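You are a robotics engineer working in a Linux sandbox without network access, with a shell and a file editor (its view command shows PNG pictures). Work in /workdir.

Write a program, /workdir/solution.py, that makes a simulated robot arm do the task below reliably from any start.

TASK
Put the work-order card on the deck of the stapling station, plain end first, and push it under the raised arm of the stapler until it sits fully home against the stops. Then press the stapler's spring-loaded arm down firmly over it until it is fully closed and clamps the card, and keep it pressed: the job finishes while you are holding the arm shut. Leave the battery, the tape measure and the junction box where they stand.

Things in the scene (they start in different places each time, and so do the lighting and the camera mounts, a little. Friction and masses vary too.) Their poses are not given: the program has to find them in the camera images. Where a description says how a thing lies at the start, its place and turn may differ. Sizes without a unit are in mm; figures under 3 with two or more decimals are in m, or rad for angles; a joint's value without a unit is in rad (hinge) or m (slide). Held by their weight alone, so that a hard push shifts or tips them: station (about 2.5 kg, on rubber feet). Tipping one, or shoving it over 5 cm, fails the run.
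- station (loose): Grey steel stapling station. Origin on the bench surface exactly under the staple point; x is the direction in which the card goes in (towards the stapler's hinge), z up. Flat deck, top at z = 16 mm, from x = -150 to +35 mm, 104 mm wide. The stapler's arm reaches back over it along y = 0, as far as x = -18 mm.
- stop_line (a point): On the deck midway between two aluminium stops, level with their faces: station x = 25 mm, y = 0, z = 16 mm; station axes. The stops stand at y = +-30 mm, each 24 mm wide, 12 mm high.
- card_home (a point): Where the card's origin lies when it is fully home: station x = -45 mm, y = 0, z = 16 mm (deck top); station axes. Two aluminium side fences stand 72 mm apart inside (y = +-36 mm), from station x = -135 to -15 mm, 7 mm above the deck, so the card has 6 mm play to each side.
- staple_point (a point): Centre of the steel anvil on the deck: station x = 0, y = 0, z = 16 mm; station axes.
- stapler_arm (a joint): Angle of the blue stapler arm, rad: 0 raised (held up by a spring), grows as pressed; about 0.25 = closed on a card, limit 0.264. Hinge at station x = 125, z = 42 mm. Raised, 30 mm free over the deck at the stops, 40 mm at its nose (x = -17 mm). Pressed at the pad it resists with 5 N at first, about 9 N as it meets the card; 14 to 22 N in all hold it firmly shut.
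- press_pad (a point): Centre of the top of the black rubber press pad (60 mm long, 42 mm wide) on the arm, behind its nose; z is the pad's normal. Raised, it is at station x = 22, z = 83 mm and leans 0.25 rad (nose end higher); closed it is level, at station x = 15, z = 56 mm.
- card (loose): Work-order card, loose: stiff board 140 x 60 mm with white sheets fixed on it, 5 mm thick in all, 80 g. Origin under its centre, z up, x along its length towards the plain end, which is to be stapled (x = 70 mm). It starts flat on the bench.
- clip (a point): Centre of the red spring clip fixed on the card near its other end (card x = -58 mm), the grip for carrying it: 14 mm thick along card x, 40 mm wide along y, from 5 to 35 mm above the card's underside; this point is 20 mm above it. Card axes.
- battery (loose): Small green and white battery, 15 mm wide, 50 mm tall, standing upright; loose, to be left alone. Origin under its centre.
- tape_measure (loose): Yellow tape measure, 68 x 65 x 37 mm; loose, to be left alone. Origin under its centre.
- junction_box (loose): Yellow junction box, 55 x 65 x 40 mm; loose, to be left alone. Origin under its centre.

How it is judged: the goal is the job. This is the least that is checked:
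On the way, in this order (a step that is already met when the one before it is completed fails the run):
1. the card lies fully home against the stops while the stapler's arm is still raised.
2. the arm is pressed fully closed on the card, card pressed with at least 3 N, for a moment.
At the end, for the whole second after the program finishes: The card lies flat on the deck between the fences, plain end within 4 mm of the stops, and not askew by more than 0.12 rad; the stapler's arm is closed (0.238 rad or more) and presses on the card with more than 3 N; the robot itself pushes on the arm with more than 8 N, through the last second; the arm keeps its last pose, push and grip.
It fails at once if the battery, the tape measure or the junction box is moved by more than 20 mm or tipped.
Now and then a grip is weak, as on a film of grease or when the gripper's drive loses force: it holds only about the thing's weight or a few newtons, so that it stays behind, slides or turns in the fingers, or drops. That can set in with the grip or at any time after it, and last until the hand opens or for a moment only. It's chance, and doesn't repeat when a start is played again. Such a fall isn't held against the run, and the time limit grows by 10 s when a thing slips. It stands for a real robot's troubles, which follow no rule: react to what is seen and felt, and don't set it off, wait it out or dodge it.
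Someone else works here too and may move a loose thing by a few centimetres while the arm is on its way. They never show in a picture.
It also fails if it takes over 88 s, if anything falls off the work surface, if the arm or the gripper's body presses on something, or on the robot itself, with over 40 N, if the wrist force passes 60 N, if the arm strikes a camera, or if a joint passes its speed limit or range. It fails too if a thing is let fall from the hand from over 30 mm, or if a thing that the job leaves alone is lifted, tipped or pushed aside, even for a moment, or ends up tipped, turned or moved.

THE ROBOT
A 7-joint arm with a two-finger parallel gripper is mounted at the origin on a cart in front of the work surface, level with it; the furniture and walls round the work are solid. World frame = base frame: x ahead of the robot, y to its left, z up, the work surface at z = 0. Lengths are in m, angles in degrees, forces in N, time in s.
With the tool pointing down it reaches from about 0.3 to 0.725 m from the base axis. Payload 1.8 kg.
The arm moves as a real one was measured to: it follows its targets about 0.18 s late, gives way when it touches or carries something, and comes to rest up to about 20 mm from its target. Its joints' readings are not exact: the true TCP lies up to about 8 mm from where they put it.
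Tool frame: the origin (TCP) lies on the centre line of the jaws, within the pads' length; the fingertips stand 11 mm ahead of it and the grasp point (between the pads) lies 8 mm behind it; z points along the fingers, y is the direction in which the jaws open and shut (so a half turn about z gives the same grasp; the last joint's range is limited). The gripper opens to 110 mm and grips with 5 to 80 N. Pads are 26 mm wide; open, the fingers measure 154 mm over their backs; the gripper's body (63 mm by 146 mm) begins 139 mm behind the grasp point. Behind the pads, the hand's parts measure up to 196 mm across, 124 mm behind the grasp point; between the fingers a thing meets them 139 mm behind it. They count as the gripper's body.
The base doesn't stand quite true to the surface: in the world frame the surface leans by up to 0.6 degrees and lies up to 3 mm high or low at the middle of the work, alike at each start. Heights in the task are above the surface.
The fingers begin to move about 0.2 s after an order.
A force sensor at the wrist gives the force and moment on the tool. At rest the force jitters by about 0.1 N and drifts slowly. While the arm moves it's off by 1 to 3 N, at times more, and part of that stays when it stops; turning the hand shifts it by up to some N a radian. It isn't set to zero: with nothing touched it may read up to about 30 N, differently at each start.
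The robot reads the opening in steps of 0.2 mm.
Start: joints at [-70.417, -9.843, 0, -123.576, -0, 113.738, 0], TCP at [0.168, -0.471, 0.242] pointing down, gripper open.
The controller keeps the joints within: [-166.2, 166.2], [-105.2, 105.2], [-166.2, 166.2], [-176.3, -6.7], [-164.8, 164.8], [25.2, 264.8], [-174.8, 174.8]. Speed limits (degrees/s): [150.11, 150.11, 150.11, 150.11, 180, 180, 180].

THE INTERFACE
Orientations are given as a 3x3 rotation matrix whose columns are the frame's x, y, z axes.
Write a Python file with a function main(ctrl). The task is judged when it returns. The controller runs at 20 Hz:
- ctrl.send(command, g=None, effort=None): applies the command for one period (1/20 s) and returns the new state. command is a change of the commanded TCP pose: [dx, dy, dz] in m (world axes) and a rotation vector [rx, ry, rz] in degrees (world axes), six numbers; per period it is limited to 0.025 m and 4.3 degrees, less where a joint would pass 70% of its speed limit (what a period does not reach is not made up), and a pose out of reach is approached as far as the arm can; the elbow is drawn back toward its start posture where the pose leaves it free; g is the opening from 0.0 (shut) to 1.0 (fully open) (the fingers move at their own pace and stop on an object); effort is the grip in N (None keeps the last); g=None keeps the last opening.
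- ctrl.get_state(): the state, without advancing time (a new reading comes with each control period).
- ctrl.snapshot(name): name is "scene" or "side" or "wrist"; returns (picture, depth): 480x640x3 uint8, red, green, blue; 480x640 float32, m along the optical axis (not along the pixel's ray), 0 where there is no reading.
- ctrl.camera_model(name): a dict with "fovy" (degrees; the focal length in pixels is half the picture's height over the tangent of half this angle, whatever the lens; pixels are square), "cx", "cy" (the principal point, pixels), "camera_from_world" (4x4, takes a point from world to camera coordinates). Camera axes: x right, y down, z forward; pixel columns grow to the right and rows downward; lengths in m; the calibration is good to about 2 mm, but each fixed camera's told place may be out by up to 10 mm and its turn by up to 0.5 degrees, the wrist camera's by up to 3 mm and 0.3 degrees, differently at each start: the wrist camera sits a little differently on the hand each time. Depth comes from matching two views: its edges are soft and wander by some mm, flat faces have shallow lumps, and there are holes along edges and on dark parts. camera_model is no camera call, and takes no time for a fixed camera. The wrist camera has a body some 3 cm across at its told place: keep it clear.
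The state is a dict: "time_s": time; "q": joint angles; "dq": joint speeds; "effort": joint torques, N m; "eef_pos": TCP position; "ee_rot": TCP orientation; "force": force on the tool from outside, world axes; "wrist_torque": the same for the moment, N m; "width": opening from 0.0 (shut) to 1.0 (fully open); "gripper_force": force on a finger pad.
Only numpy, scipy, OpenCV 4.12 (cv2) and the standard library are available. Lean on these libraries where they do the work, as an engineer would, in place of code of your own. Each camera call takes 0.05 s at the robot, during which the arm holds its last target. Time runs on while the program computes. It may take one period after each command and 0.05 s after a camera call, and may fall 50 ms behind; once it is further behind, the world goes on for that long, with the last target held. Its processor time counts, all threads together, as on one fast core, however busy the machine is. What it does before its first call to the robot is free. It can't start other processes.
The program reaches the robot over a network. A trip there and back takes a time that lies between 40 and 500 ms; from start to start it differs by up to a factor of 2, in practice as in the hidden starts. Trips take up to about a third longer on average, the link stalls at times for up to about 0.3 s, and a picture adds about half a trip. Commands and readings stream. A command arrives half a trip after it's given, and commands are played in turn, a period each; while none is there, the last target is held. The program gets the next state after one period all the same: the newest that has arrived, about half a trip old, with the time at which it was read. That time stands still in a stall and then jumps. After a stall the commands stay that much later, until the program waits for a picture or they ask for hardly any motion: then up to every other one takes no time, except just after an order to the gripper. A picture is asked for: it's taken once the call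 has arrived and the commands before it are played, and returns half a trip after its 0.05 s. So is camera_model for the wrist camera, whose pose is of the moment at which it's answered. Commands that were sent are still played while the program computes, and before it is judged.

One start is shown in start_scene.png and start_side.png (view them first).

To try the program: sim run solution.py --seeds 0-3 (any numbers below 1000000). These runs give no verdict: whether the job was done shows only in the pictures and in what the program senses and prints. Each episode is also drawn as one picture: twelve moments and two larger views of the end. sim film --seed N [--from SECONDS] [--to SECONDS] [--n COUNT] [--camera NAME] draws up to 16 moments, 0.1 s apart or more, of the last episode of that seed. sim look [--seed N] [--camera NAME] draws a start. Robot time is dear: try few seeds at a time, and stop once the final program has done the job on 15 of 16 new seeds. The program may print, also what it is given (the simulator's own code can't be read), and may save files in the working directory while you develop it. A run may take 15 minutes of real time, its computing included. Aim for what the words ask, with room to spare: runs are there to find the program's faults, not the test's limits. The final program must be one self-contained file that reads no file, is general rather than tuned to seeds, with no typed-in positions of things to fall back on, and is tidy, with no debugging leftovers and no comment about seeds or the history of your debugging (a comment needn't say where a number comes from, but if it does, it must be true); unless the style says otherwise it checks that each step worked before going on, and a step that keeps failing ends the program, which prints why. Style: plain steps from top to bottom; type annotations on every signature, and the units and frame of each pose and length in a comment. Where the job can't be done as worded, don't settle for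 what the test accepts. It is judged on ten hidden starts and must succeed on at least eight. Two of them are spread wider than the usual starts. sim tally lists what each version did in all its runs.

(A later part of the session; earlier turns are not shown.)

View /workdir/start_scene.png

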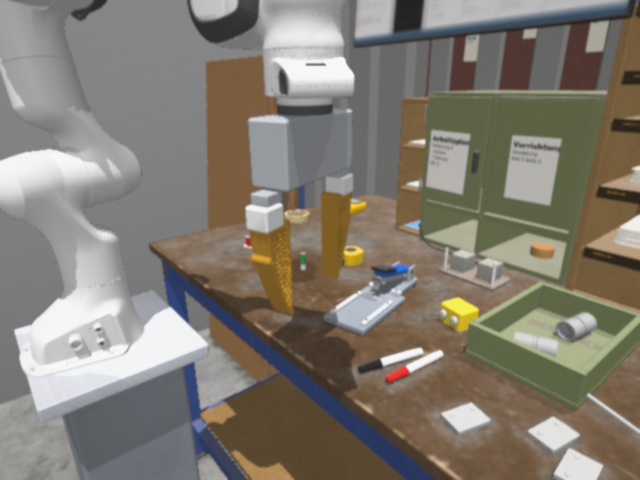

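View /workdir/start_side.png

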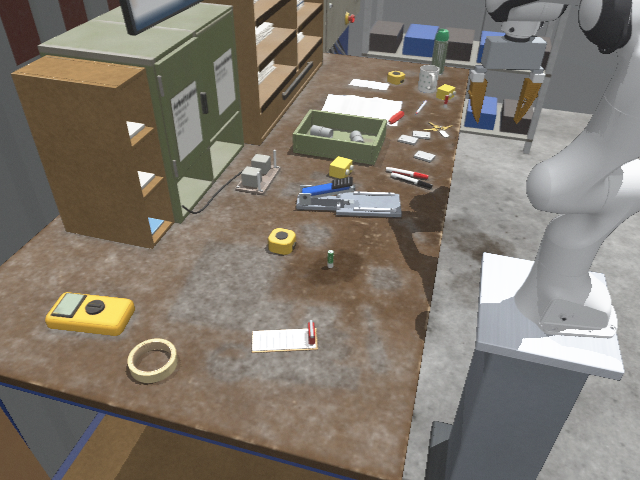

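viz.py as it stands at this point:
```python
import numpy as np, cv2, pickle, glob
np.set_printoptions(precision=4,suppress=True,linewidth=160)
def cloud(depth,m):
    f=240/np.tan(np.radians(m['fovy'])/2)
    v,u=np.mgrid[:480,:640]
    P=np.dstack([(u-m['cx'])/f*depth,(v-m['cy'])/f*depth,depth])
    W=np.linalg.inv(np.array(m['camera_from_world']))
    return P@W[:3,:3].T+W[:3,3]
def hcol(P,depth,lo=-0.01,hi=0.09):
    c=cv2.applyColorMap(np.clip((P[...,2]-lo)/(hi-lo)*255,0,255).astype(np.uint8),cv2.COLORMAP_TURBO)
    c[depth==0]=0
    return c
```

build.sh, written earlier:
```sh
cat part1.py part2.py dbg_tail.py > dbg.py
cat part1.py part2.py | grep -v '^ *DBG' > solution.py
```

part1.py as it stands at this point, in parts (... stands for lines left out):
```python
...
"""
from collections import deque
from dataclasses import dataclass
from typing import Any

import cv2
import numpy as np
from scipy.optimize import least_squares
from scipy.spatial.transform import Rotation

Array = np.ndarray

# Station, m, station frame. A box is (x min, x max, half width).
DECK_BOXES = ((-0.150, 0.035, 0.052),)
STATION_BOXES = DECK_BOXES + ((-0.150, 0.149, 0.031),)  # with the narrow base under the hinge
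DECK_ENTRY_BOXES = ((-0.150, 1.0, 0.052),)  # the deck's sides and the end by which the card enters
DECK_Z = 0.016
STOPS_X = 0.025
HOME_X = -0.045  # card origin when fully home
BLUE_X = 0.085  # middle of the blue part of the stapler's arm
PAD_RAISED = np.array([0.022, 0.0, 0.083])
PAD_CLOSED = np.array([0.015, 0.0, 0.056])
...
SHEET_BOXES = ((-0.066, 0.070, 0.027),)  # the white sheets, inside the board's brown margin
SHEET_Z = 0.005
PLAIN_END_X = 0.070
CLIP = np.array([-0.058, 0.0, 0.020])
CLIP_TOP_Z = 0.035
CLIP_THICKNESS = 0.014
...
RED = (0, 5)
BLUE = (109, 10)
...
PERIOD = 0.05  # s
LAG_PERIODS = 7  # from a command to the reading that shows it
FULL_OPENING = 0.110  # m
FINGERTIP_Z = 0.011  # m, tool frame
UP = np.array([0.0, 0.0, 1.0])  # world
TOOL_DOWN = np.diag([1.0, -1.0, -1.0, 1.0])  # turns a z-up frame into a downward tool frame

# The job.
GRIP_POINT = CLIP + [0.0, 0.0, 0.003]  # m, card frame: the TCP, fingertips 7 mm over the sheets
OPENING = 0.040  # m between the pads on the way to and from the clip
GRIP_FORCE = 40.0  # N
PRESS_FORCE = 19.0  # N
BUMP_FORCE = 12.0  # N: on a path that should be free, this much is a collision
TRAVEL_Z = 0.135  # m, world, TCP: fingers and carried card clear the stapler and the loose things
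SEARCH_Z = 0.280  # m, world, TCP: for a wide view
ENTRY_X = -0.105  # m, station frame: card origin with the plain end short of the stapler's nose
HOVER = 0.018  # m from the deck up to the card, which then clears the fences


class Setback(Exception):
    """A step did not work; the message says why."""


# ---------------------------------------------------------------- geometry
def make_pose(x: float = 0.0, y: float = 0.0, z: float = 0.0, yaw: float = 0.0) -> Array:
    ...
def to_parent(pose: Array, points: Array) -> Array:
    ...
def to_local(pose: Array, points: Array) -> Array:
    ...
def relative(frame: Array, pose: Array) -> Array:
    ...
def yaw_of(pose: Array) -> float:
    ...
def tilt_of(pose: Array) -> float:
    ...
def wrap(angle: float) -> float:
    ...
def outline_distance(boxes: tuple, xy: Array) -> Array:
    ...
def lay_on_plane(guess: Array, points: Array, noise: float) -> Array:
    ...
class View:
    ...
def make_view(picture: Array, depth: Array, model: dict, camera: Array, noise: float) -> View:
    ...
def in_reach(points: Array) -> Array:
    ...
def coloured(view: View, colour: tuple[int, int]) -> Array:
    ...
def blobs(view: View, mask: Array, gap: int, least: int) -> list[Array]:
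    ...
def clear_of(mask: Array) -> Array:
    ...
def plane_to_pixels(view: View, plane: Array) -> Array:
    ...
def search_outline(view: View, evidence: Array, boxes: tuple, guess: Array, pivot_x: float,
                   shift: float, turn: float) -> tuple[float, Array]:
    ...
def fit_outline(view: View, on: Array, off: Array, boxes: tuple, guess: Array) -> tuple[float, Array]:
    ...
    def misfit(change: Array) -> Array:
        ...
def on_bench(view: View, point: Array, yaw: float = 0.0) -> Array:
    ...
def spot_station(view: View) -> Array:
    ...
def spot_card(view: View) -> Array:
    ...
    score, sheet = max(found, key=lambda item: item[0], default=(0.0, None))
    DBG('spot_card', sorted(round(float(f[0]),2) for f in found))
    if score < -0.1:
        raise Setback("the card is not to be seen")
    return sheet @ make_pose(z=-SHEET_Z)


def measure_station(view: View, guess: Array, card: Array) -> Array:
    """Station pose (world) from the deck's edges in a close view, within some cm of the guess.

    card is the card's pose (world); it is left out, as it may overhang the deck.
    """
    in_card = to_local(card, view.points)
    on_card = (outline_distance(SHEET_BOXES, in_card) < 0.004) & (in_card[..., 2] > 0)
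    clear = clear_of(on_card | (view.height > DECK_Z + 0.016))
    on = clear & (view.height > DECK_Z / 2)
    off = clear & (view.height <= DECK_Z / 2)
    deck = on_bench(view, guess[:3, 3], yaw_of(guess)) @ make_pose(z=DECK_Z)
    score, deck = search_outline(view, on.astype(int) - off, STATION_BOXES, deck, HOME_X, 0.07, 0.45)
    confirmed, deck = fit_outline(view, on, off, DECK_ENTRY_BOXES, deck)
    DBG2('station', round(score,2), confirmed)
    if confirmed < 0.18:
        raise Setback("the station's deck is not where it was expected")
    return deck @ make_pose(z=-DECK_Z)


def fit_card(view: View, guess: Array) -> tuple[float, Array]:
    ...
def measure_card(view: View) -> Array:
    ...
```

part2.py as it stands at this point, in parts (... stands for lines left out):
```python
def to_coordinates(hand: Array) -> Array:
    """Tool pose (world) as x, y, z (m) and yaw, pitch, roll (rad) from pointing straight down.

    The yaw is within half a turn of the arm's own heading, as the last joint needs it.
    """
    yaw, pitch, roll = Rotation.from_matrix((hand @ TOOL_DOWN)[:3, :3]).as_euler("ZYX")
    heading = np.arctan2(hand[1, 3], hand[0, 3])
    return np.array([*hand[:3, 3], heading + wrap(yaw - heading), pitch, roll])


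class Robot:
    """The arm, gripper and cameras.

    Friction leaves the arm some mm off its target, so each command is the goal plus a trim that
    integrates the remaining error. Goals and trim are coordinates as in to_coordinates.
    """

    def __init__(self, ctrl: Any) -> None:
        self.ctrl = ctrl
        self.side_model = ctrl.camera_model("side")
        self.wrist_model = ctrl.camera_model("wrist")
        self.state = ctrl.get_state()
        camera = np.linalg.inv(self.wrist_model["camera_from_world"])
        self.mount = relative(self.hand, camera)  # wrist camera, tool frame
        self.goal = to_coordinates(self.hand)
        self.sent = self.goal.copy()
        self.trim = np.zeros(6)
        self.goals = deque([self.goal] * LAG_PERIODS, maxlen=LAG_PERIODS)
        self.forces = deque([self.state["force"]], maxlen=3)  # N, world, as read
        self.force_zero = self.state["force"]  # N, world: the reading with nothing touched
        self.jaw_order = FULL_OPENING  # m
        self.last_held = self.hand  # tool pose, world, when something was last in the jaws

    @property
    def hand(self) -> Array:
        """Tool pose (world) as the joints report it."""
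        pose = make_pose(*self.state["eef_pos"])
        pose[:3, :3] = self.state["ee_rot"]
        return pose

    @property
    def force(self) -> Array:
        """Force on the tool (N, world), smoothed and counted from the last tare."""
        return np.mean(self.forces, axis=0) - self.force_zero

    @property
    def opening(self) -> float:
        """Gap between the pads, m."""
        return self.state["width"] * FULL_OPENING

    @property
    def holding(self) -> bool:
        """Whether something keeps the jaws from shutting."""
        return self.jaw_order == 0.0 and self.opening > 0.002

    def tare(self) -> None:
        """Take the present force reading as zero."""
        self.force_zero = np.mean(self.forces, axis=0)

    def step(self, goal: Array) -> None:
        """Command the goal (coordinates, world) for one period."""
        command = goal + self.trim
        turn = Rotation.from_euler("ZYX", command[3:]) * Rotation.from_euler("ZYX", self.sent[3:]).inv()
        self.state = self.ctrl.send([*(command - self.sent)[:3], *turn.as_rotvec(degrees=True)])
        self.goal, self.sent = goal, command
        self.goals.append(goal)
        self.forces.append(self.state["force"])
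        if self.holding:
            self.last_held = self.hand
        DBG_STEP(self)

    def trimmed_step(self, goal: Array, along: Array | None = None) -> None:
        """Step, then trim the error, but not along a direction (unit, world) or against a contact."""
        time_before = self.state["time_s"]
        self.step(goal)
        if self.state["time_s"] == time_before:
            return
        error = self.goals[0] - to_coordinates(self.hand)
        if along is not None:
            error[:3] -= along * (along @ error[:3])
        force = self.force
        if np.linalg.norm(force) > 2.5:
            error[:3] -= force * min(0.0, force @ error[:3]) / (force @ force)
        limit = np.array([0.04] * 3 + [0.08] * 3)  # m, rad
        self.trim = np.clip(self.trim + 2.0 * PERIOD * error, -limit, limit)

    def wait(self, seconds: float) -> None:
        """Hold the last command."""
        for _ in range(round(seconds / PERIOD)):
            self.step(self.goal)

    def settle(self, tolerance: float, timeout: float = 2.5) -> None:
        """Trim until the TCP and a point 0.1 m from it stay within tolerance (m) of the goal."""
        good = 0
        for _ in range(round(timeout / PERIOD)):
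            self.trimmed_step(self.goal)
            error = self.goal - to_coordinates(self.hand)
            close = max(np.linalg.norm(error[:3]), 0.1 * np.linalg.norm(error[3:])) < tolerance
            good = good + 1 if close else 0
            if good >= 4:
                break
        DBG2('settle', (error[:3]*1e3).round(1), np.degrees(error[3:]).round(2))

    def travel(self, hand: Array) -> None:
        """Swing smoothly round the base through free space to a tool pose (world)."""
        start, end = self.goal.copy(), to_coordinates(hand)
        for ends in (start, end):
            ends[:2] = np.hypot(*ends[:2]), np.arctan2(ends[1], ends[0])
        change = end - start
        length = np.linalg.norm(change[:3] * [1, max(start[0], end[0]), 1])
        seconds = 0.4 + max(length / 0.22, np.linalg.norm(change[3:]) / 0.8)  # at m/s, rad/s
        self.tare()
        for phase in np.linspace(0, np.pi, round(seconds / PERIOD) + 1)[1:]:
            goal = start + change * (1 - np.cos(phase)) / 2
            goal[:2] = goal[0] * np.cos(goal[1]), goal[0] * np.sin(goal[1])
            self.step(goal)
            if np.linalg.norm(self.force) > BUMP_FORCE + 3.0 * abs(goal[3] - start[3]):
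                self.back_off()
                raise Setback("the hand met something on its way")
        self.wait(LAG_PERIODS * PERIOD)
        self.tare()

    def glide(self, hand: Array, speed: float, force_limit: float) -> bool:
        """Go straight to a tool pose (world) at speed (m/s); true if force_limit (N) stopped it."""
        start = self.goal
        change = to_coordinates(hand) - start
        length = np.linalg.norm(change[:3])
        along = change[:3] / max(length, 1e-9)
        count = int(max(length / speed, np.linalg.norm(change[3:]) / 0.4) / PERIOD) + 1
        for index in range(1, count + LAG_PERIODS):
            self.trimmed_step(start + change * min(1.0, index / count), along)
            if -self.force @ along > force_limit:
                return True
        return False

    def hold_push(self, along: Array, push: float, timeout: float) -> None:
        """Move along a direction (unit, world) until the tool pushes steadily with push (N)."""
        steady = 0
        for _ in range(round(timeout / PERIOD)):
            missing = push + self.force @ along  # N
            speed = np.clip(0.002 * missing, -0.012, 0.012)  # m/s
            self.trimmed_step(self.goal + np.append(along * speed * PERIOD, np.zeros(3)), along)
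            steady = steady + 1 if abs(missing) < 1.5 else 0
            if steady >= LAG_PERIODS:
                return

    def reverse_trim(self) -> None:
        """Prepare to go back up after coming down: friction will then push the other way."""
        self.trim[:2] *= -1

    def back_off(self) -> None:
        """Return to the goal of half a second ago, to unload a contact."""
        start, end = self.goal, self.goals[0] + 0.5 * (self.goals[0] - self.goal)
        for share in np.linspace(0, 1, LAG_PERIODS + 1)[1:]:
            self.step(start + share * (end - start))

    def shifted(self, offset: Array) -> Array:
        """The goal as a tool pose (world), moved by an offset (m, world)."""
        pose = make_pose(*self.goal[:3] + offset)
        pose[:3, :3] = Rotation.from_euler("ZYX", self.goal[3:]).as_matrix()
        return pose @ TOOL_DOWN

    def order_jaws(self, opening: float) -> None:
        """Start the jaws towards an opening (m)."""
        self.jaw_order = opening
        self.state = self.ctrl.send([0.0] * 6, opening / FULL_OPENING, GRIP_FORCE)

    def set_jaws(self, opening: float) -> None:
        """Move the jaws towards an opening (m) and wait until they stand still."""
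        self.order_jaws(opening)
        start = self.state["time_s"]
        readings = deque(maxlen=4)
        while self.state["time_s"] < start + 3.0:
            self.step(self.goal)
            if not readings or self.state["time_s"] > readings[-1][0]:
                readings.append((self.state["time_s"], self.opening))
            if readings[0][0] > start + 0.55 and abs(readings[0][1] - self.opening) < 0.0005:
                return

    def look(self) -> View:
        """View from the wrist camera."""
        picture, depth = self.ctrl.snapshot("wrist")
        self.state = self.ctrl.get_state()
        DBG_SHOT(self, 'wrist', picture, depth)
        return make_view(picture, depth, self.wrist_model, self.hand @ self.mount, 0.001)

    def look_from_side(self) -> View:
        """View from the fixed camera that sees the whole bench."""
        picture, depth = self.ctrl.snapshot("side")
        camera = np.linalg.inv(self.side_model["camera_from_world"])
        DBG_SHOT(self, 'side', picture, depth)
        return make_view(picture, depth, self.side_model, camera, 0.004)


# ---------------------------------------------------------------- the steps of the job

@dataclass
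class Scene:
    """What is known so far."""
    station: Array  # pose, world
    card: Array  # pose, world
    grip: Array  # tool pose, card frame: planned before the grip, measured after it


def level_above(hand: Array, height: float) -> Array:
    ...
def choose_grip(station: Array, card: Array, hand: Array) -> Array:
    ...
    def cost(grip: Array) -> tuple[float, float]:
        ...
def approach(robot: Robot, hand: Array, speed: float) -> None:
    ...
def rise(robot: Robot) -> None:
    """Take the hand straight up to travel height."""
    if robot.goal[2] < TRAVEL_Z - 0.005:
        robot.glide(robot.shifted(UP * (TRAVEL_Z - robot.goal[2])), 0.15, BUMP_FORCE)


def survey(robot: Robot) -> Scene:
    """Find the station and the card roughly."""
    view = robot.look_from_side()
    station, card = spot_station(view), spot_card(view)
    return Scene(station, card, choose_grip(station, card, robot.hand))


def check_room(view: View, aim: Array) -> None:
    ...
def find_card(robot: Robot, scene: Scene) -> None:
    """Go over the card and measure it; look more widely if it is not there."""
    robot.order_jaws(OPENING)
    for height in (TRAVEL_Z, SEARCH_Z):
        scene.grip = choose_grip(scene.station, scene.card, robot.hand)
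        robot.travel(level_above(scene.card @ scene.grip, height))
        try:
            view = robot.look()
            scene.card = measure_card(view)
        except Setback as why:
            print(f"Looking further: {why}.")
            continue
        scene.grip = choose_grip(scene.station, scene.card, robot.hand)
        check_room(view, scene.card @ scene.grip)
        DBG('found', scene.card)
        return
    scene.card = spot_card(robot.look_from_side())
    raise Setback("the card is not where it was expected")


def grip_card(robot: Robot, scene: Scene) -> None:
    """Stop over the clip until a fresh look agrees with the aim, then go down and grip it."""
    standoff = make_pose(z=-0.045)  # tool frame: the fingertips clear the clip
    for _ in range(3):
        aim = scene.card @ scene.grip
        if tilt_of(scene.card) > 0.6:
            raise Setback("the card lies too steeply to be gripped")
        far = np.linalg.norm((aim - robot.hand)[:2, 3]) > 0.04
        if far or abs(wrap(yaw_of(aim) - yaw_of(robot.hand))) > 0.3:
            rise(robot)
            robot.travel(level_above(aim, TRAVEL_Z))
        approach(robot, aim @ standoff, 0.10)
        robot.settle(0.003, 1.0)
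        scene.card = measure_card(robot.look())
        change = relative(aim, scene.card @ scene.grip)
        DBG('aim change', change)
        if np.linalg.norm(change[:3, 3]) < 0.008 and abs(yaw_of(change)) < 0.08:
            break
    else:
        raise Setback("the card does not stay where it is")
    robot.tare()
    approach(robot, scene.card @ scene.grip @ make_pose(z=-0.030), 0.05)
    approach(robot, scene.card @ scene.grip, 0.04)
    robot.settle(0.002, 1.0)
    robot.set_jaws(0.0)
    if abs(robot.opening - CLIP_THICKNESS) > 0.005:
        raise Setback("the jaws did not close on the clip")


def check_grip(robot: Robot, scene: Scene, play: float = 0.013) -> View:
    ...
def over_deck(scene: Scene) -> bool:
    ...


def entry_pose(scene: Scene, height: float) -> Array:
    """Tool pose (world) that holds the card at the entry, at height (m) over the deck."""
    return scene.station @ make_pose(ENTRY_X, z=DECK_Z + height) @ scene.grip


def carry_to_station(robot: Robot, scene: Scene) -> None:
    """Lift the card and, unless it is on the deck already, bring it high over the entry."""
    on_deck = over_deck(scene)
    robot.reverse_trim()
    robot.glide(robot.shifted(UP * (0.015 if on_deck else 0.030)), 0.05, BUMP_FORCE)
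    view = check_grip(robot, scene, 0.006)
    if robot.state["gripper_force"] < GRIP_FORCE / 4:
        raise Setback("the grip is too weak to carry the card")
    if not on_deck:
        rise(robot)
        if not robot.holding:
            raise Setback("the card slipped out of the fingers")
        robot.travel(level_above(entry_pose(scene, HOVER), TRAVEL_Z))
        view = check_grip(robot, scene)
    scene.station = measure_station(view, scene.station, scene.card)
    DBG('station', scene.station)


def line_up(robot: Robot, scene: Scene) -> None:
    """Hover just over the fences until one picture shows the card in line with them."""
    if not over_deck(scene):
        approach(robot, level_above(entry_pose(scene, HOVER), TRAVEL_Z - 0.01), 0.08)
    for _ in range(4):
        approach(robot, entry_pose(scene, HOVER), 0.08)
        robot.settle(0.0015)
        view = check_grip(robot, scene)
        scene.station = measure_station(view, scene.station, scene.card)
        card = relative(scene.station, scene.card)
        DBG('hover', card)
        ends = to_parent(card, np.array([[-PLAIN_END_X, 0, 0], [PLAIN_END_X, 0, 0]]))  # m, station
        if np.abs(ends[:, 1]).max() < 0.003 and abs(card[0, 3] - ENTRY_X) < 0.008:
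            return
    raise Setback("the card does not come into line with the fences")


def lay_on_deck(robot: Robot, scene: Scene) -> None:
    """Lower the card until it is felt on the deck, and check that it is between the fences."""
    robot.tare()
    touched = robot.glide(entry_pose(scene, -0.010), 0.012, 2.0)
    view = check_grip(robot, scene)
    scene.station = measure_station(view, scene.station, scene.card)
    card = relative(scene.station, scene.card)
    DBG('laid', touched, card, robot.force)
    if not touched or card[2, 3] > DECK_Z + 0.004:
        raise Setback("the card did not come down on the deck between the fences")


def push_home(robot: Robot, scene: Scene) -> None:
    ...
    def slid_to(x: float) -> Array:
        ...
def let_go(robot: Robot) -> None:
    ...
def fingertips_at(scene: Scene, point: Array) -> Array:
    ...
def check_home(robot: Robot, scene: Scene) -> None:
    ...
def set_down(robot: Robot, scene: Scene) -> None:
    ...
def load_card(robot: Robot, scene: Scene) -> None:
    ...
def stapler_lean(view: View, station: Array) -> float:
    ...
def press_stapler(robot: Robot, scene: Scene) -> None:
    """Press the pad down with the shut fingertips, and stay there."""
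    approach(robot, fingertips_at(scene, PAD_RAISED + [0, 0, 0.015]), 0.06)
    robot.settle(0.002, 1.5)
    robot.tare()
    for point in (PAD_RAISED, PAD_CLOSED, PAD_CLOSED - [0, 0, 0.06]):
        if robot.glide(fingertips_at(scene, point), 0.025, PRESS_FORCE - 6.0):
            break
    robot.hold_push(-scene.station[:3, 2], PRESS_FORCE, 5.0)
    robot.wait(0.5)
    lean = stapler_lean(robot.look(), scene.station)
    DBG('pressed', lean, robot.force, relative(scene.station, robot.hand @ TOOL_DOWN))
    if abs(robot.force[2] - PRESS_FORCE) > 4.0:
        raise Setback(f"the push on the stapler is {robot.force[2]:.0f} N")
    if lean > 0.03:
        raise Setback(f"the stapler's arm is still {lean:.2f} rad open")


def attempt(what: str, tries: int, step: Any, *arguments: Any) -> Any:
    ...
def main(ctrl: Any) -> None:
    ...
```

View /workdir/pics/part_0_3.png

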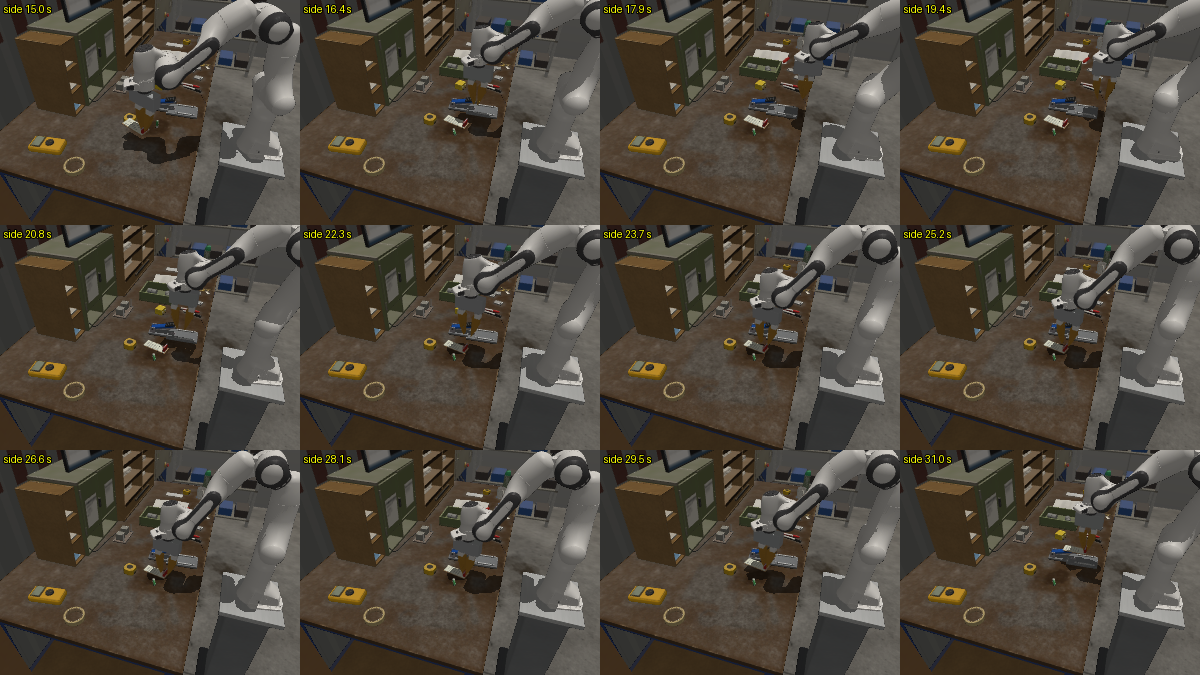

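```bash
cd /workdir; python3 - <<'E'
s=open('part1.py').read()
s=s.replace('''HOVER = 0.018  # m from the deck up to the card, which then clears the fences
''','''HOVER = 0.020  # m from the deck up to the card, which then clears the fences
MAP_CELL = 0.005  # m: the map of free bench has square cells
MAP_CORNER = np.array([0.0, -0.9])  # m, world x and y of its first cell
MAP_SHAPE = (360, 200)  # cells along world y and x
''')
s=s.replace('''def measure_station(''','''def map_free_bench(view: View, station: Array, card: Array) -> Array:
    """Distance (m) from each map cell to the nearest other thing or to the bench's edge.

    The station and the card, given as poses (world), count as free.
    """
    cells = np.array([[MAP_CELL, 0, MAP_CORNER[0]], [0, MAP_CELL, MAP_CORNER[1]], [0, 0, 1]])
    bare = np.abs(view.height) < 0.012
    for pose, boxes in ((station, STATION_BOXES), (card, SHEET_BOXES)):
        bare |= (outline_distance(boxes, to_local(pose, view.points)) < 0.025) & (view.height > 0)
    free = cv2.warpPerspective(bare.astype(np.uint8), plane_to_pixels(view, view.bench) @ cells,
                               MAP_SHAPE[::-1], flags=cv2.INTER_NEAREST | cv2.WARP_INVERSE_MAP)
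    return MAP_CELL * cv2.distanceTransform(cv2.medianBlur(free, 3), cv2.DIST_L2, 5)


def measure_station(''')
open('part1.py','w').write(s)
s=open('part2.py').read()
s=s.replace('''class Robot:''','''def swing_path(start: Array, end: Array, bulge: float = 0.0, twist: float = 0.0) -> Array:
    """Coordinates (world) along a path round the robot's base from start to end.

    Half way, it bulges outward by bulge (m) and the hand is turned further by twist (rad).
    """
    share = np.linspace(0, 1, 41)
    path = np.linspace(start, end, len(share))
    radius = np.linspace(np.hypot(*start[:2]), np.hypot(*end[:2]), len(share))
    radius += bulge * np.sin(np.pi * share)
    heading = np.linspace(np.arctan2(start[1], start[0]), np.arctan2(end[1], end[0]), len(share))
    path[:, 0], path[:, 1] = radius * np.cos(heading), radius * np.sin(heading)
    path[:, 3] += twist * np.sin(np.pi * share)
    return path


class Robot:''')
a=s.index("    def travel(");b=s.index("    def glide(")
s=s[:a]+'''    def travel(self, hand: Array, bulge: float = 0.0, twist: float = 0.0) -> None:
        """Swing smoothly through free space to a tool pose (world); see swing_path for the rest."""
        path = swing_path(self.goal, to_coordinates(hand), bulge, twist)
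        steps = np.diff(path, axis=0, prepend=path[:1]) / ([0.22] * 3 + [0.8] * 3)  # at m/s, rad/s
        times = np.cumsum(np.linalg.norm(steps, axis=1))
        self.tare()
        for phase in np.linspace(0, np.pi, round((0.4 + times[-1]) / PERIOD) + 1)[1:]:
            reached = times[-1] * (1 - np.cos(phase)) / 2
            self.step(np.array([np.interp(reached, times, column) for column in path.T]))
            turned = abs(self.goal[3] - path[0, 3])  # rad; turning shifts the force reading
            if np.linalg.norm(self.force) > BUMP_FORCE + 3.0 * turned:
                self.back_off()
                raise Setback("the hand met something on its way")
        self.wait(LAG_PERIODS * PERIOD)
        self.tare()

'''+s[b:]
a=s.index("    def settle(");b=s.index("    def travel(")
s=s[:a]+'''    def settle(self, tolerance: float, timeout: float, along: Array | None = None) -> None:
        """Trim until the TCP and a point 0.1 m from it stay within tolerance (m) of the goal.

        An error along the given direction (unit, world) is let be.
        """
        good = 0
        for _ in range(round(timeout / PERIOD)):
            self.trimmed_step(self.goal, along)
            error = self.error(self.goal, along)
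            close = max(np.linalg.norm(error[:3]), 0.1 * np.linalg.norm(error[3:])) < tolerance
            good = good + 1 if close else 0
            if good >= 4:
                break
        DBG2('settle', (error[:3]*1e3).round(1), np.degrees(error[3:]).round(2))

'''+s[b:]
s=s.replace('''        error = self.goals[0] - to_coordinates(self.hand)
        if along is not None:
            error[:3] -= along * (along @ error[:3])
''','''        error = self.error(self.goals[0], along)
''')
s=s.replace('''    def trimmed_step(''','''    def error(self, goal: Array, along: Array | None) -> Array:
        """Goal minus reading (coordinates, world), less the part along a direction (unit, world)."""
        error = goal - to_coordinates(self.hand)
        if along is not None:
            error[:3] -= along * (along @ error[:3])
        return error

    def trimmed_step(''')
s=s.replace("robot.settle(0.003, 1.0)","robot.settle(0.003, 1.0, UP)").replace("robot.settle(0.0015)","robot.settle(0.0015, 1.5, UP)").replace("robot.settle(0.002, 1.5)","robot.settle(0.002, 1.5, UP)").replace("robot.settle(0.002, 1.0)","robot.settle(0.002, 1.5)")
s=s.replace("entry_pose(scene, -0.010)","entry_pose(scene, -0.016)")
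s=s.replace('''    grip: Array  # tool pose, card frame: planned before the grip, measured after it
''','''    grip: Array  # tool pose, card frame: planned before the grip, measured after it
    free_bench: Array  # m, as given by map_free_bench
''')
s=s.replace("choose_grip(station, card, robot.hand))\n","choose_grip(station, card, robot.hand),\n                 map_free_bench(view, station, card))\n")
s=s.replace('''def carry_to_station(''','''def choose_detour(scene: Scene, start: Array, end: Array) -> tuple[float, float]:
    """Bulge (m) and twist (rad) of a swing that keeps the card over free bench, should it fall.

    start and end are tool coordinates (world).
    """
    spine = np.linspace(0.0, PLAIN_END_X - CLIP[0] - 0.02, 6)  # m from the clip along the card

    def risk(detour: tuple[float, float]) -> float:
        """Grows as the card nears things or the edge, and a little with the detour's size."""
        x, y, _, yaw, _, _ = swing_path(start, end, *detour).T
        radius = np.hypot(x, y)
        if radius.min() < 0.32 or radius.max() > 0.70 or np.abs(yaw - np.arctan2(y, x)).max() > 2.7:
            return np.inf if any(detour) else 1e6
        heading = yaw - yaw_of(scene.grip)
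        xs, ys = x + np.outer(spine, np.cos(heading)), y + np.outer(spine, np.sin(heading))
        room = map_coordinates(scene.free_bench, [(ys - MAP_CORNER[1]) / MAP_CELL,
                                                  (xs - MAP_CORNER[0]) / MAP_CELL], order=1)
        nearness = np.exp(-room.min(axis=0) / 0.025).mean()
        return nearness + 0.03 * abs(detour[0]) + 0.01 * abs(detour[1])

    return min(((0.025 * bulge, 0.3 * twist) for bulge in range(-8, 7) for twist in range(-5, 6)), key=risk)


def carry_to_station(''')
s=s.replace('''        robot.travel(level_above(entry_pose(scene, HOVER), TRAVEL_Z))
''','''        over_entry = level_above(entry_pose(scene, HOVER), TRAVEL_Z)
        DBG('detour', choose_detour(scene, robot.goal, to_coordinates(over_entry)))
        robot.travel(over_entry, *choose_detour(scene, robot.goal, to_coordinates(over_entry)))
''')
s=s.replace('''        if radius.min() < 0.32 or radius.max() > 0.70 or np.abs(yaw - np.arctan2(y, x)).max() > 2.7:
            return np.inf if any(detour) else 1e6
''','''        wrist = np.abs(yaw - np.arctan2(y, x))  # rad, about the last joint's angle
        for values, low, high in ((radius, 0.33, 0.70), (wrist, 0.0, 2.7)):
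            ends = values[[0, -1]]
            if values.min() < min(low, *ends) - 1e-6 or values.max() > max(high, *ends) + 1e-6:
                return np.inf
''')
open('part2.py','w').write(s)
s=open('part1.py').read()
s=s.replace("from scipy.optimize","from scipy.ndimage import map_coordinates\nfrom scipy.optimize")
open('part1.py','w').write(s)
E
sh build.sh
cat > an7.py <<'E'
from viz import *
import time,sys
exec(open('dbg.py').read())
DBG=lambda *a:None
T=[]
for fn in (sys.argv[1:] or sorted(glob.glob('d/r_*'))[1:9]):
    sh=pickle.load(open(fn,'rb'))['shots']
    v=make_view(*sh[0][1:5],.004);S=spot_station(v);C=spot_card(v)
    st=sh[0][5];hand=make_pose(*st['eef_pos']);hand[:3,:3]=st['ee_rot']
    t=time.process_time()
    sc=Scene(S,C,choose_grip(S,C,hand),map_free_bench(v,S,C));t1=time.process_time()
    a=to_coordinates(level_above(C@sc.grip,TRAVEL_Z));b=to_coordinates(level_above(entry_pose(sc,HOVER),TRAVEL_Z))
    d=choose_detour(sc,a,b);print(fn,d,t1-t,time.process_time()-t1)
    cells=np.array([[MAP_CELL/3,0,MAP_CORNER[0]],[0,MAP_CELL/3,MAP_CORNER[1]],[0,0,1]])
    o=cv2.warpPerspective(sh[0][1][...,::-1].copy(),plane_to_pixels(v,v.bench)@cells,(600,1080),flags=cv2.INTER_LINEAR|cv2.WARP_INVERSE_MAP)
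    hz=cv2.resize(sc.free_bench,None,fx=3,fy=3,interpolation=cv2.INTER_NEAREST)==0
    o[hz]=o[hz]//2+np.uint8([0,0,120])
    for x,y,_,yaw,_,_ in swing_path(a,b,*d)[::4]:
        P=to_parent(make_pose(x,y,0,yaw-yaw_of(sc.grip)),np.array([[-.012,.03,0],[.128,.03,0],[.128,-.03,0],[-.012,-.03,0]]))
        cv2.polylines(o,[((P[:,:2]-MAP_CORNER)/MAP_CELL*3).astype(np.int32)],True,(0,255,0),1)
    T.append(o[230:830,120:540][::-1])
while len(T)%4:T.append(T[0]*0)
cv2.imwrite('m.png',np.vstack([np.hstack(T[i:i+4]) for i in range(0,len(T),4)]))
E
python3 an7.py
```

View /workdir/m.png

```text
d/r_215119673.pkl (-0.125, 1.2) 0.022542289999999854 0.011427999999999994
d/r_215120332.pkl (-0.17500000000000002, -0.3) 0.017488640000000055 0.010854649999999966
d/r_215122944.pkl (-0.07500000000000001, 0.8999999999999999) 0.01636367999999999 0.010274869999999936
d/r_215200513.pkl (-0.17500000000000002, -0.6) 0.015428149999999974 0.011143810000000087
d/r_215203292.pkl (-0.05, 1.2) 0.016759549999999734 0.010837200000000102
d/r_215204682.pkl (-0.17500000000000002, -0.3) 0.015639760000000003 0.011130689999999888
d/r_215207171.pkl (-0.07500000000000001, 0.8999999999999999) 0.01671155000000013 0.011588580000000182
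d/r_215229481.pkl (-0.17500000000000002, -0.8999999999999999) 0.015598430000000274 0.01150532999999987
```

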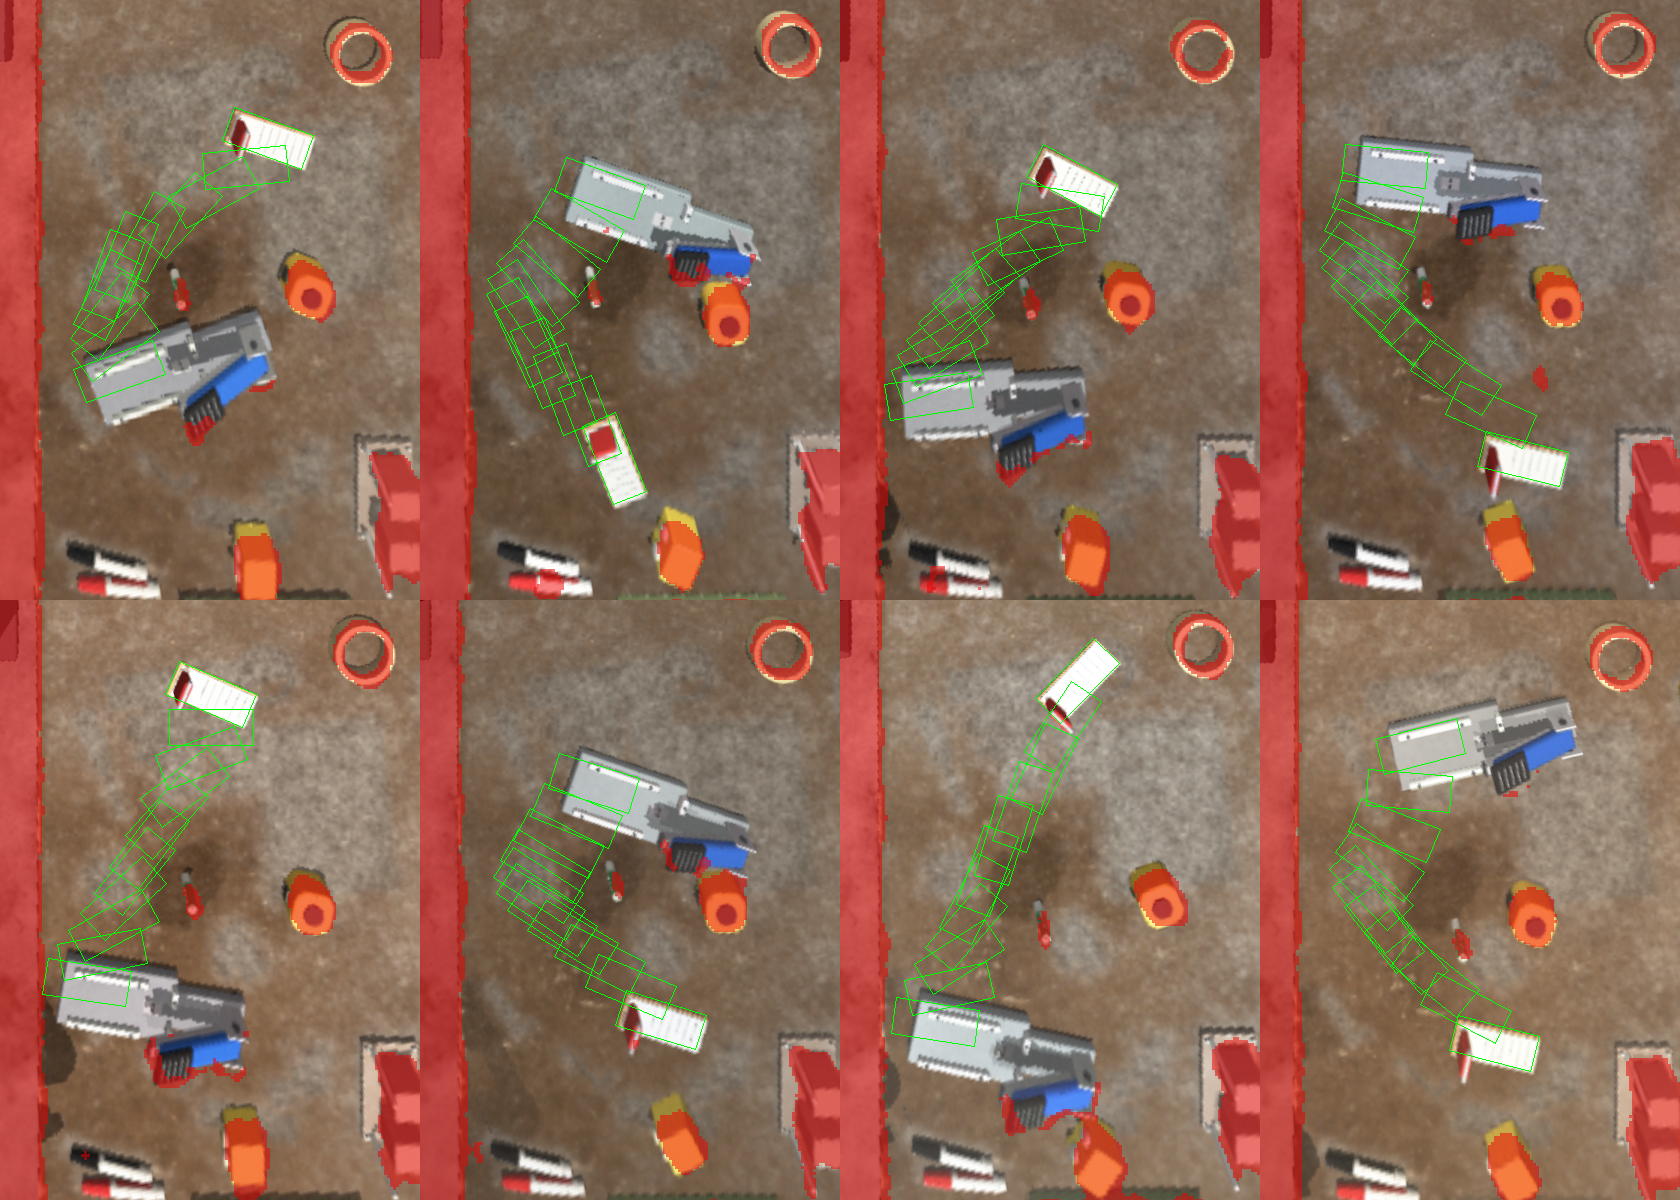

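```bash
cd /workdir; python3 - <<'E'
s=open('part1.py').read()
s=s.replace('''    return MAP_CELL * cv2.distanceTransform(cv2.medianBlur(free, 3), cv2.DIST_L2, 5)
''','''    free = cv2.medianBlur(free, 3)
    standing = view.points[~bare & (view.height > 0.015) & in_reach(view.points)]
    columns, rows = np.round((standing[:, :2] - MAP_CORNER) / MAP_CELL).astype(int).T
    free[rows, columns] = 0
    return MAP_CELL * cv2.distanceTransform(free, cv2.DIST_L2, 5)
''')
open('part1.py','w').write(s)
E
sh build.sh; python3 an7.py
mk(){ (cat dbg.py inj.py; echo "IOPEN=$4;ILEN=$5;_wrap('$2',$3)") > $1; }
mk injA.py carry_to_station 72 0.018 10
mk injC.py carry_to_station 3 0.017 14
mk injD.py push_home 8 0.030 400
sim run injA.py --seeds 3 | grep -v -e ' grip ' -e spot_ -e level; sim run injC.py --seeds 2| grep -v  -e spot_ -e level;  sim run injD.py --seeds 7| grep -v -e spot_ -e level; sim tally | tail -4
```

```text
d/r_215119673.pkl (-0.125, 1.5) 0.023827900000000124 0.01141513999999999
d/r_215120332.pkl (-0.17500000000000002, -0.3) 0.020083259999999825 0.011055470000000067
d/r_215122944.pkl (-0.07500000000000001, 0.8999999999999999) 0.01835305999999992 0.010928999999999967
d/r_215200513.pkl (-0.17500000000000002, -0.6) 0.018533619999999917 0.01136493000000005
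d/r_215203292.pkl (-0.07500000000000001, 1.2) 0.018068420000000085 0.010736080000000037
d/r_215204682.pkl (-0.17500000000000002, -0.6) 0.019209410000000204 0.012350730000000087
d/r_215207171.pkl (-0.07500000000000001, 0.8999999999999999) 0.021199059999999825 0.011489470000000335
d/r_215229481.pkl (-0.17500000000000002, -0.8999999999999999) 0.018680629999999976 0.011511660000000035
seed 3: ran (63.6 s, 1.68 s of it while the program computed)
  peaks (forces smoothed over 0.04 s; joint_speed as a share of its limit): {'wrist_N': 22.74, 'joint_speed': 0.38}; upsets: ['card was moved 25 mm at 4.2 s']
  printed:
      6.3 room 0
      6.3 found [580.7 197.4 2.1 | y-26.6 p-0.8 r-0.8]
      8.7 aim change [1.6 -1.9 -0.7 | y-0.0 p0.4 r0.0]
     14.4 detour (-0.07500000000000001, 0.8999999999999999)
     16.2 INJECT open [482.5 114.7 128.5 | y96.0 p1.2 r1.7]
    Putting the card home, try 1: the card slipped out of the fingers.
     23.5 room 0
     23.5 found [455.3 37.5 1.7 | y38.8 p0.4 r-0.9]
     26.5 aim change [0.6 -3.5 -0.5 | y-0.4 p-0.3 r0.1]
     31.7 detour (0.05, 1.5)
     36.5 station [451.7 -171.0 2.7 | y4.1 p0.1 r-0.8]
     40.0 hover [-103.3 -3.3 33.7 | y0.1 p0.2 r-0.4]
     42.3 hover [-106.2 -3.1 32.2 | y0.1 p0.3 r-0.1]
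     43.4 hover [-105.6 -0.2 35.0 | y0.2 p-0.2 r-0.2]
     46.2 laid True [-103.0 0.3 16.5 | y0.3 p-0.1 r0.2] [-1.276  0.283  3.26 ]
     50.3 pushed [-45.6 -0.1 16.0 | y-0.2 p0.5 r0.4] [-7.173 -1.644  6.612]
     53.9 home [-0.3 0.7 0.3 | y-0.8 p-0.1 r-0.3]
     61.9 pressed 0.000 [-6.258  3.512 19.175] [14.8 0.4 64.5 | y-90.4 p-0.0 r-0.0]
    The card is home and the stapler is held shut on it.
    d/r_215614813.pkl
seed 3 drawn, picture: /workdir/pics/film_16_3.png
1 run
seed 2: ran (49.34 s, 1.33 s of it while the program computed)
  peaks (forces smoothed over 0.04 s; joint_speed as a share of its limit): {'wrist_N': 19.51, 'joint_speed': 0.37}; upsets: ['card was moved 19 mm at 3.0 s']
  printed:
      4.3 room 0
      4.3 found [525.9 -301.3 1.0 | y-67.5 p-0.8 r-0.4]
      6.6 aim change [-0.9 2.0 -0.2 | y-0.0 p0.2 r-0.0]
     10.0 INJECT open [505.2 -245.6 24.1 | y-157.7 p-0.5 r0.9]
     10.9 grip [-55.1 2.2 48.0 | y-89.8 p0.7 r1.1] 6.056 3.838
    Putting the card home, try 1: the card has slid or turned in the fingers.
     15.2 room 0
     15.2 found [529.9 -321.0 1.1 | y-71.4 p-0.9 r-0.5]
     17.6 aim change [-1.3 0.7 -0.2 | y-0.1 p-0.1 r-0.1]
     22.3 grip [-54.3 -1.4 20.8 | y-90.0 p-0.3 r0.1] 11.880 39.999
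     23.4 detour (-0.17500000000000002, -0.3)
     26.9 grip [-54.0 -1.6 20.8 | y-89.9 p-0.2 r0.1] 11.880 40.000
     26.9 station [587.6 125.0 -0.4 | y-18.5 p-0.5 r-0.5]
     29.9 grip [-54.2 -1.5 20.8 | y-90.0 p-0.2 r0.1] 11.880 39.999
     29.9 hover [-102.8 -0.6 33.2 | y-0.3 p-0.3 r0.0]
     32.4 grip [-55.4 -1.5 20.7 | y-90.1 p-0.3 r0.1] 11.880 40.000
     32.4 laid True [-100.1 1.6 16.5 | y-0.1 p-0.2 r0.1] [-0.133  0.41   2.17 ]
     36.9 pushed [-45.0 -1.6 15.4 | y0.0 p0.8 r-0.3] [-6.256  2.217  4.712]
     40.5 home [-0.5 0.1 0.4 | y-0.1 p0.0 r0.3]
     47.7 pressed 0.003 [ 1.419  2.196 18.708] [16.9 2.3 67.8 | y-90.1 p0.2 r0.4]
    The card is home and the stapler is held shut on it.
    d/r_215643095.pkl
seed 2 drawn, picture: /workdir/pics/film_17_2.png
1 run
seed 7: ran (41.6 s, 1.12 s of it while the program computed)
  peaks (forces smoothed over 0.04 s; joint_speed as a share of its limit): {'wrist_N': 18.22, 'joint_speed': 0.29}
  printed:
      5.9 room 0
      5.9 found [601.5 336.0 0.1 | y45.9 p0.1 r-1.2]
      7.5 aim change [-2.0 -0.9 -0.4 | y-0.2 p-0.9 r-0.1]
     12.7 grip [-55.6 -1.0 21.7 | y-90.4 p0.0 r0.3] 11.880 40.000
     14.0 detour (-0.07500000000000001, 1.2)
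     19.1 grip [-55.5 -1.1 21.7 | y-90.4 p0.0 r0.2] 11.880 40.000
     19.1 station [462.2 -257.8 1.7 | y-12.0 p0.1 r-0.8]
     21.2 grip [-55.2 -1.1 21.7 | y-90.3 p0.0 r0.2] 11.880 40.000
     21.2 hover [-107.3 -1.6 36.5 | y-0.1 p0.4 r0.1]
     23.9 grip [-56.5 -1.2 21.7 | y-90.4 p-0.3 r0.2] 11.880 40.000
     23.9 laid True [-104.7 -2.0 16.5 | y-0.1 p-0.0 r0.1] [-0.381  0.262  2.055]
     24.6 INJECT open [307.5 -224.6 40.2 | y-102.6 p-0.8 r0.4]
     29.2 pushed [-37.8 0.1 15.6 | y-0.1 p0.8 r0.3] [-6.739  0.402  4.743]
     32.7 home [-1.2 -0.9 0.4 | y-0.3 p-0.1 r0.3]
     40.0 pressed 0.001 [-0.002  0.898 18.345] [16.5 -0.2 65.6 | y-90.6 p-0.1 r0.2]
    The card is home and the stapler is held shut on it.
    d/r_215665432.pkl
seed 7 drawn, picture: /workdir/pics/film_18_7.png
1 run
version 8, injA.py: 1 runs, on seeds 3; peak wrist force 23 N, highest fall 66 mm, largest shift of a thing to be left alone 0 mm
version 9, injC.py: 1 runs, on seeds 2; peak wrist force 20 N, highest fall 0 mm, largest shift of a thing to be left alone 0 mm
version 10, injD.py: 1 runs, on seeds 7; peak wrist force 18 N, highest fall 5 mm, largest shift of a thing to be left alone 0 mm
The program as it stands hasn't run.
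```

```bash
cd /workdir; python3 - <<'E'
s=open('part1.py').read()
s=s.replace("TRAVEL_Z = 0.135","TRAVEL_Z = 0.140")
s=s.replace('''    for pose, boxes in ((station, STATION_BOXES), (card, SHEET_BOXES)):
        bare |= (outline_distance(boxes, to_local(pose, view.points)) < 0.025) & (view.height > 0)
''','''    low = (view.height > 0) & (view.height < 0.045)
    for pose, boxes in ((station, STATION_BOXES), (card, SHEET_BOXES)):
        bare |= low & (outline_distance(boxes, to_local(pose, view.points)) < 0.025)
''').replace("The station and the card, given as poses (world), count as free.","The card and the station's deck, given by their poses (world), count as free.")
s=s.replace("confirmed < 0.18","confirmed < 0.14")
open('part1.py','w').write(s)
s=open('part2.py').read()
s=s.replace("    for _ in range(4):\n        approach(robot, entry","    for _ in range(6):\n        approach(robot, entry")
s=s.replace('''        robot.glide(robot.shifted(UP * (TRAVEL_Z - robot.goal[2])), 0.15, BUMP_FORCE)
''','''        if robot.glide(robot.shifted(UP * (TRAVEL_Z - robot.goal[2])), 0.15, BUMP_FORCE):
            robot.back_off()
            raise Setback("the hand is caught on something and cannot rise")
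''')
s=s.replace('''    robot.order_jaws(OPENING)
    for height''','''    rise(robot)
    robot.order_jaws(OPENING)
    for height''')
open('part2.py','w').write(s)
E
sh build.sh
cat > an8.py <<'E'
from viz import *
import sys
exec(open('dbg.py').read())
DBG=lambda *a:None
rng=np.random.default_rng(0)
def diff(a,b):
    r=relative(a,b);return np.r_[r[:3,3]*1e3,np.degrees(yaw_of(r))]
variants={'dark':(.55,.55,.55),'bright':(1.3,1.3,1.3),'warm':(1.05,.95,.85),'cool':(.85,.95,1.08)}
res={}
def rec(k,f,ref):
    try: d=np.abs(diff(ref,f()))
    except Setback as e: d=np.full(4,999.)
    res.setdefault(k,[]).append(d)
for fn in sorted(glob.glob('d/r_*'))[1:9]:
    sh=pickle.load(open(fn,'rb'))['shots']
    def V(i,g=(1,1,1)):
        n,im,d,m,cam,st=sh[i];return make_view(np.clip(im*np.array(g),0,255).astype(np.uint8),d,m,cam,.001 if n=='wrist' else .004)
    v=V(0);S=spot_station(v);C=spot_card(v)
    for k,g in variants.items():
        v=V(0,g);rec(('sideS',k),lambda:spot_station(v),S);rec(('sideC',k),lambda:spot_card(v),C)
    for i in range(1,len(sh)-1):
        st=sh[i][5];hand=make_pose(*st['eef_pos']);hand[:3,:3]=st['ee_rot']
        held=.08<st['width']<.2
        def card(v):
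            if not held: return measure_card(v)
            sc,c=max([fit_card(v,hand@np.linalg.inv(make_pose(*GRIP_POINT,y)@TOOL_DOWN)) for y in (np.pi/2,-np.pi/2)],key=lambda x:x[0])
            if sc<.15: raise Setback('')
            return c
        v=V(i);c=card(v)
        for k,g in variants.items():
            w=V(i,g);rec(('held' if held else 'loose',k),lambda:card(w),c)
        if i>3:
            s=measure_station(v,S,c)
            for j in range(4):
                a=rng.uniform(0,6.3);gs=s@make_pose(.055*np.cos(a),.055*np.sin(a),0,rng.uniform(-.25,.25))
                rec(('moved','high' if hand[2,3]>.1 else 'low'),lambda:measure_station(v,gs,c),s)
for k,d in res.items(): d=np.array(d);print(k,len(d),'fail',(d[:,0]==999).sum(),'max',d[d[:,0]<999].max(0).round(1),'n>2mm',(d[:,:2].max(1)>2).sum())
E
python3 an8.py
```

```text
('sideS', 'dark') 8 fail 0 max [2.8 1.8 0.  2.9] n>2mm 1
('sideC', 'dark') 8 fail 0 max [1.  0.9 0.  0. ] n>2mm 0
('sideS', 'bright') 8 fail 0 max [1.4 0.1 0.  0. ] n>2mm 0
('sideC', 'bright') 8 fail 0 max [0.5 0.7 0.  0. ] n>2mm 0
('sideS', 'warm') 8 fail 0 max [2.2 1.9 0.  2.9] n>2mm 1
('sideC', 'warm') 8 fail 0 max [2.  1.1 0.  2.9] n>2mm 0
('sideS', 'cool') 8 fail 0 max [0.7 2.  0.  0. ] n>2mm 1
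('sideC', 'cool') 8 fail 0 max [2.  2.1 0.  2.9] n>2mm 2
('loose', 'dark') 32 fail 0 max [0.6 0.2 0.  0.3] n>2mm 0
('loose', 'bright') 32 fail 0 max [0.2 0.3 0.  0.4] n>2mm 0
('loose', 'warm') 32 fail 18 max [0.3 1.9 0.  2.1] n>2mm 18
('loose', 'cool') 32 fail 0 max [0.3 0.5 0.  0.5] n>2mm 0
('held', 'dark') 35 fail 0 max [0. 0. 0. 0.] n>2mm 0
('held', 'bright') 35 fail 0 max [0.  0.4 0.  0.2] n>2mm 0
('held', 'warm') 35 fail 18 max [1.7 9.6 0.1 9.6] n>2mm 21
('held', 'cool') 35 fail 0 max [0.1 0.4 0.  0.3] n>2mm 0
('moved', 'high') 96 fail 0 max [0.  0.4 0.  0.3] n>2mm 0
('moved', 'low') 76 fail 0 max [0. 0. 0. 0.] n>2mm 0
```

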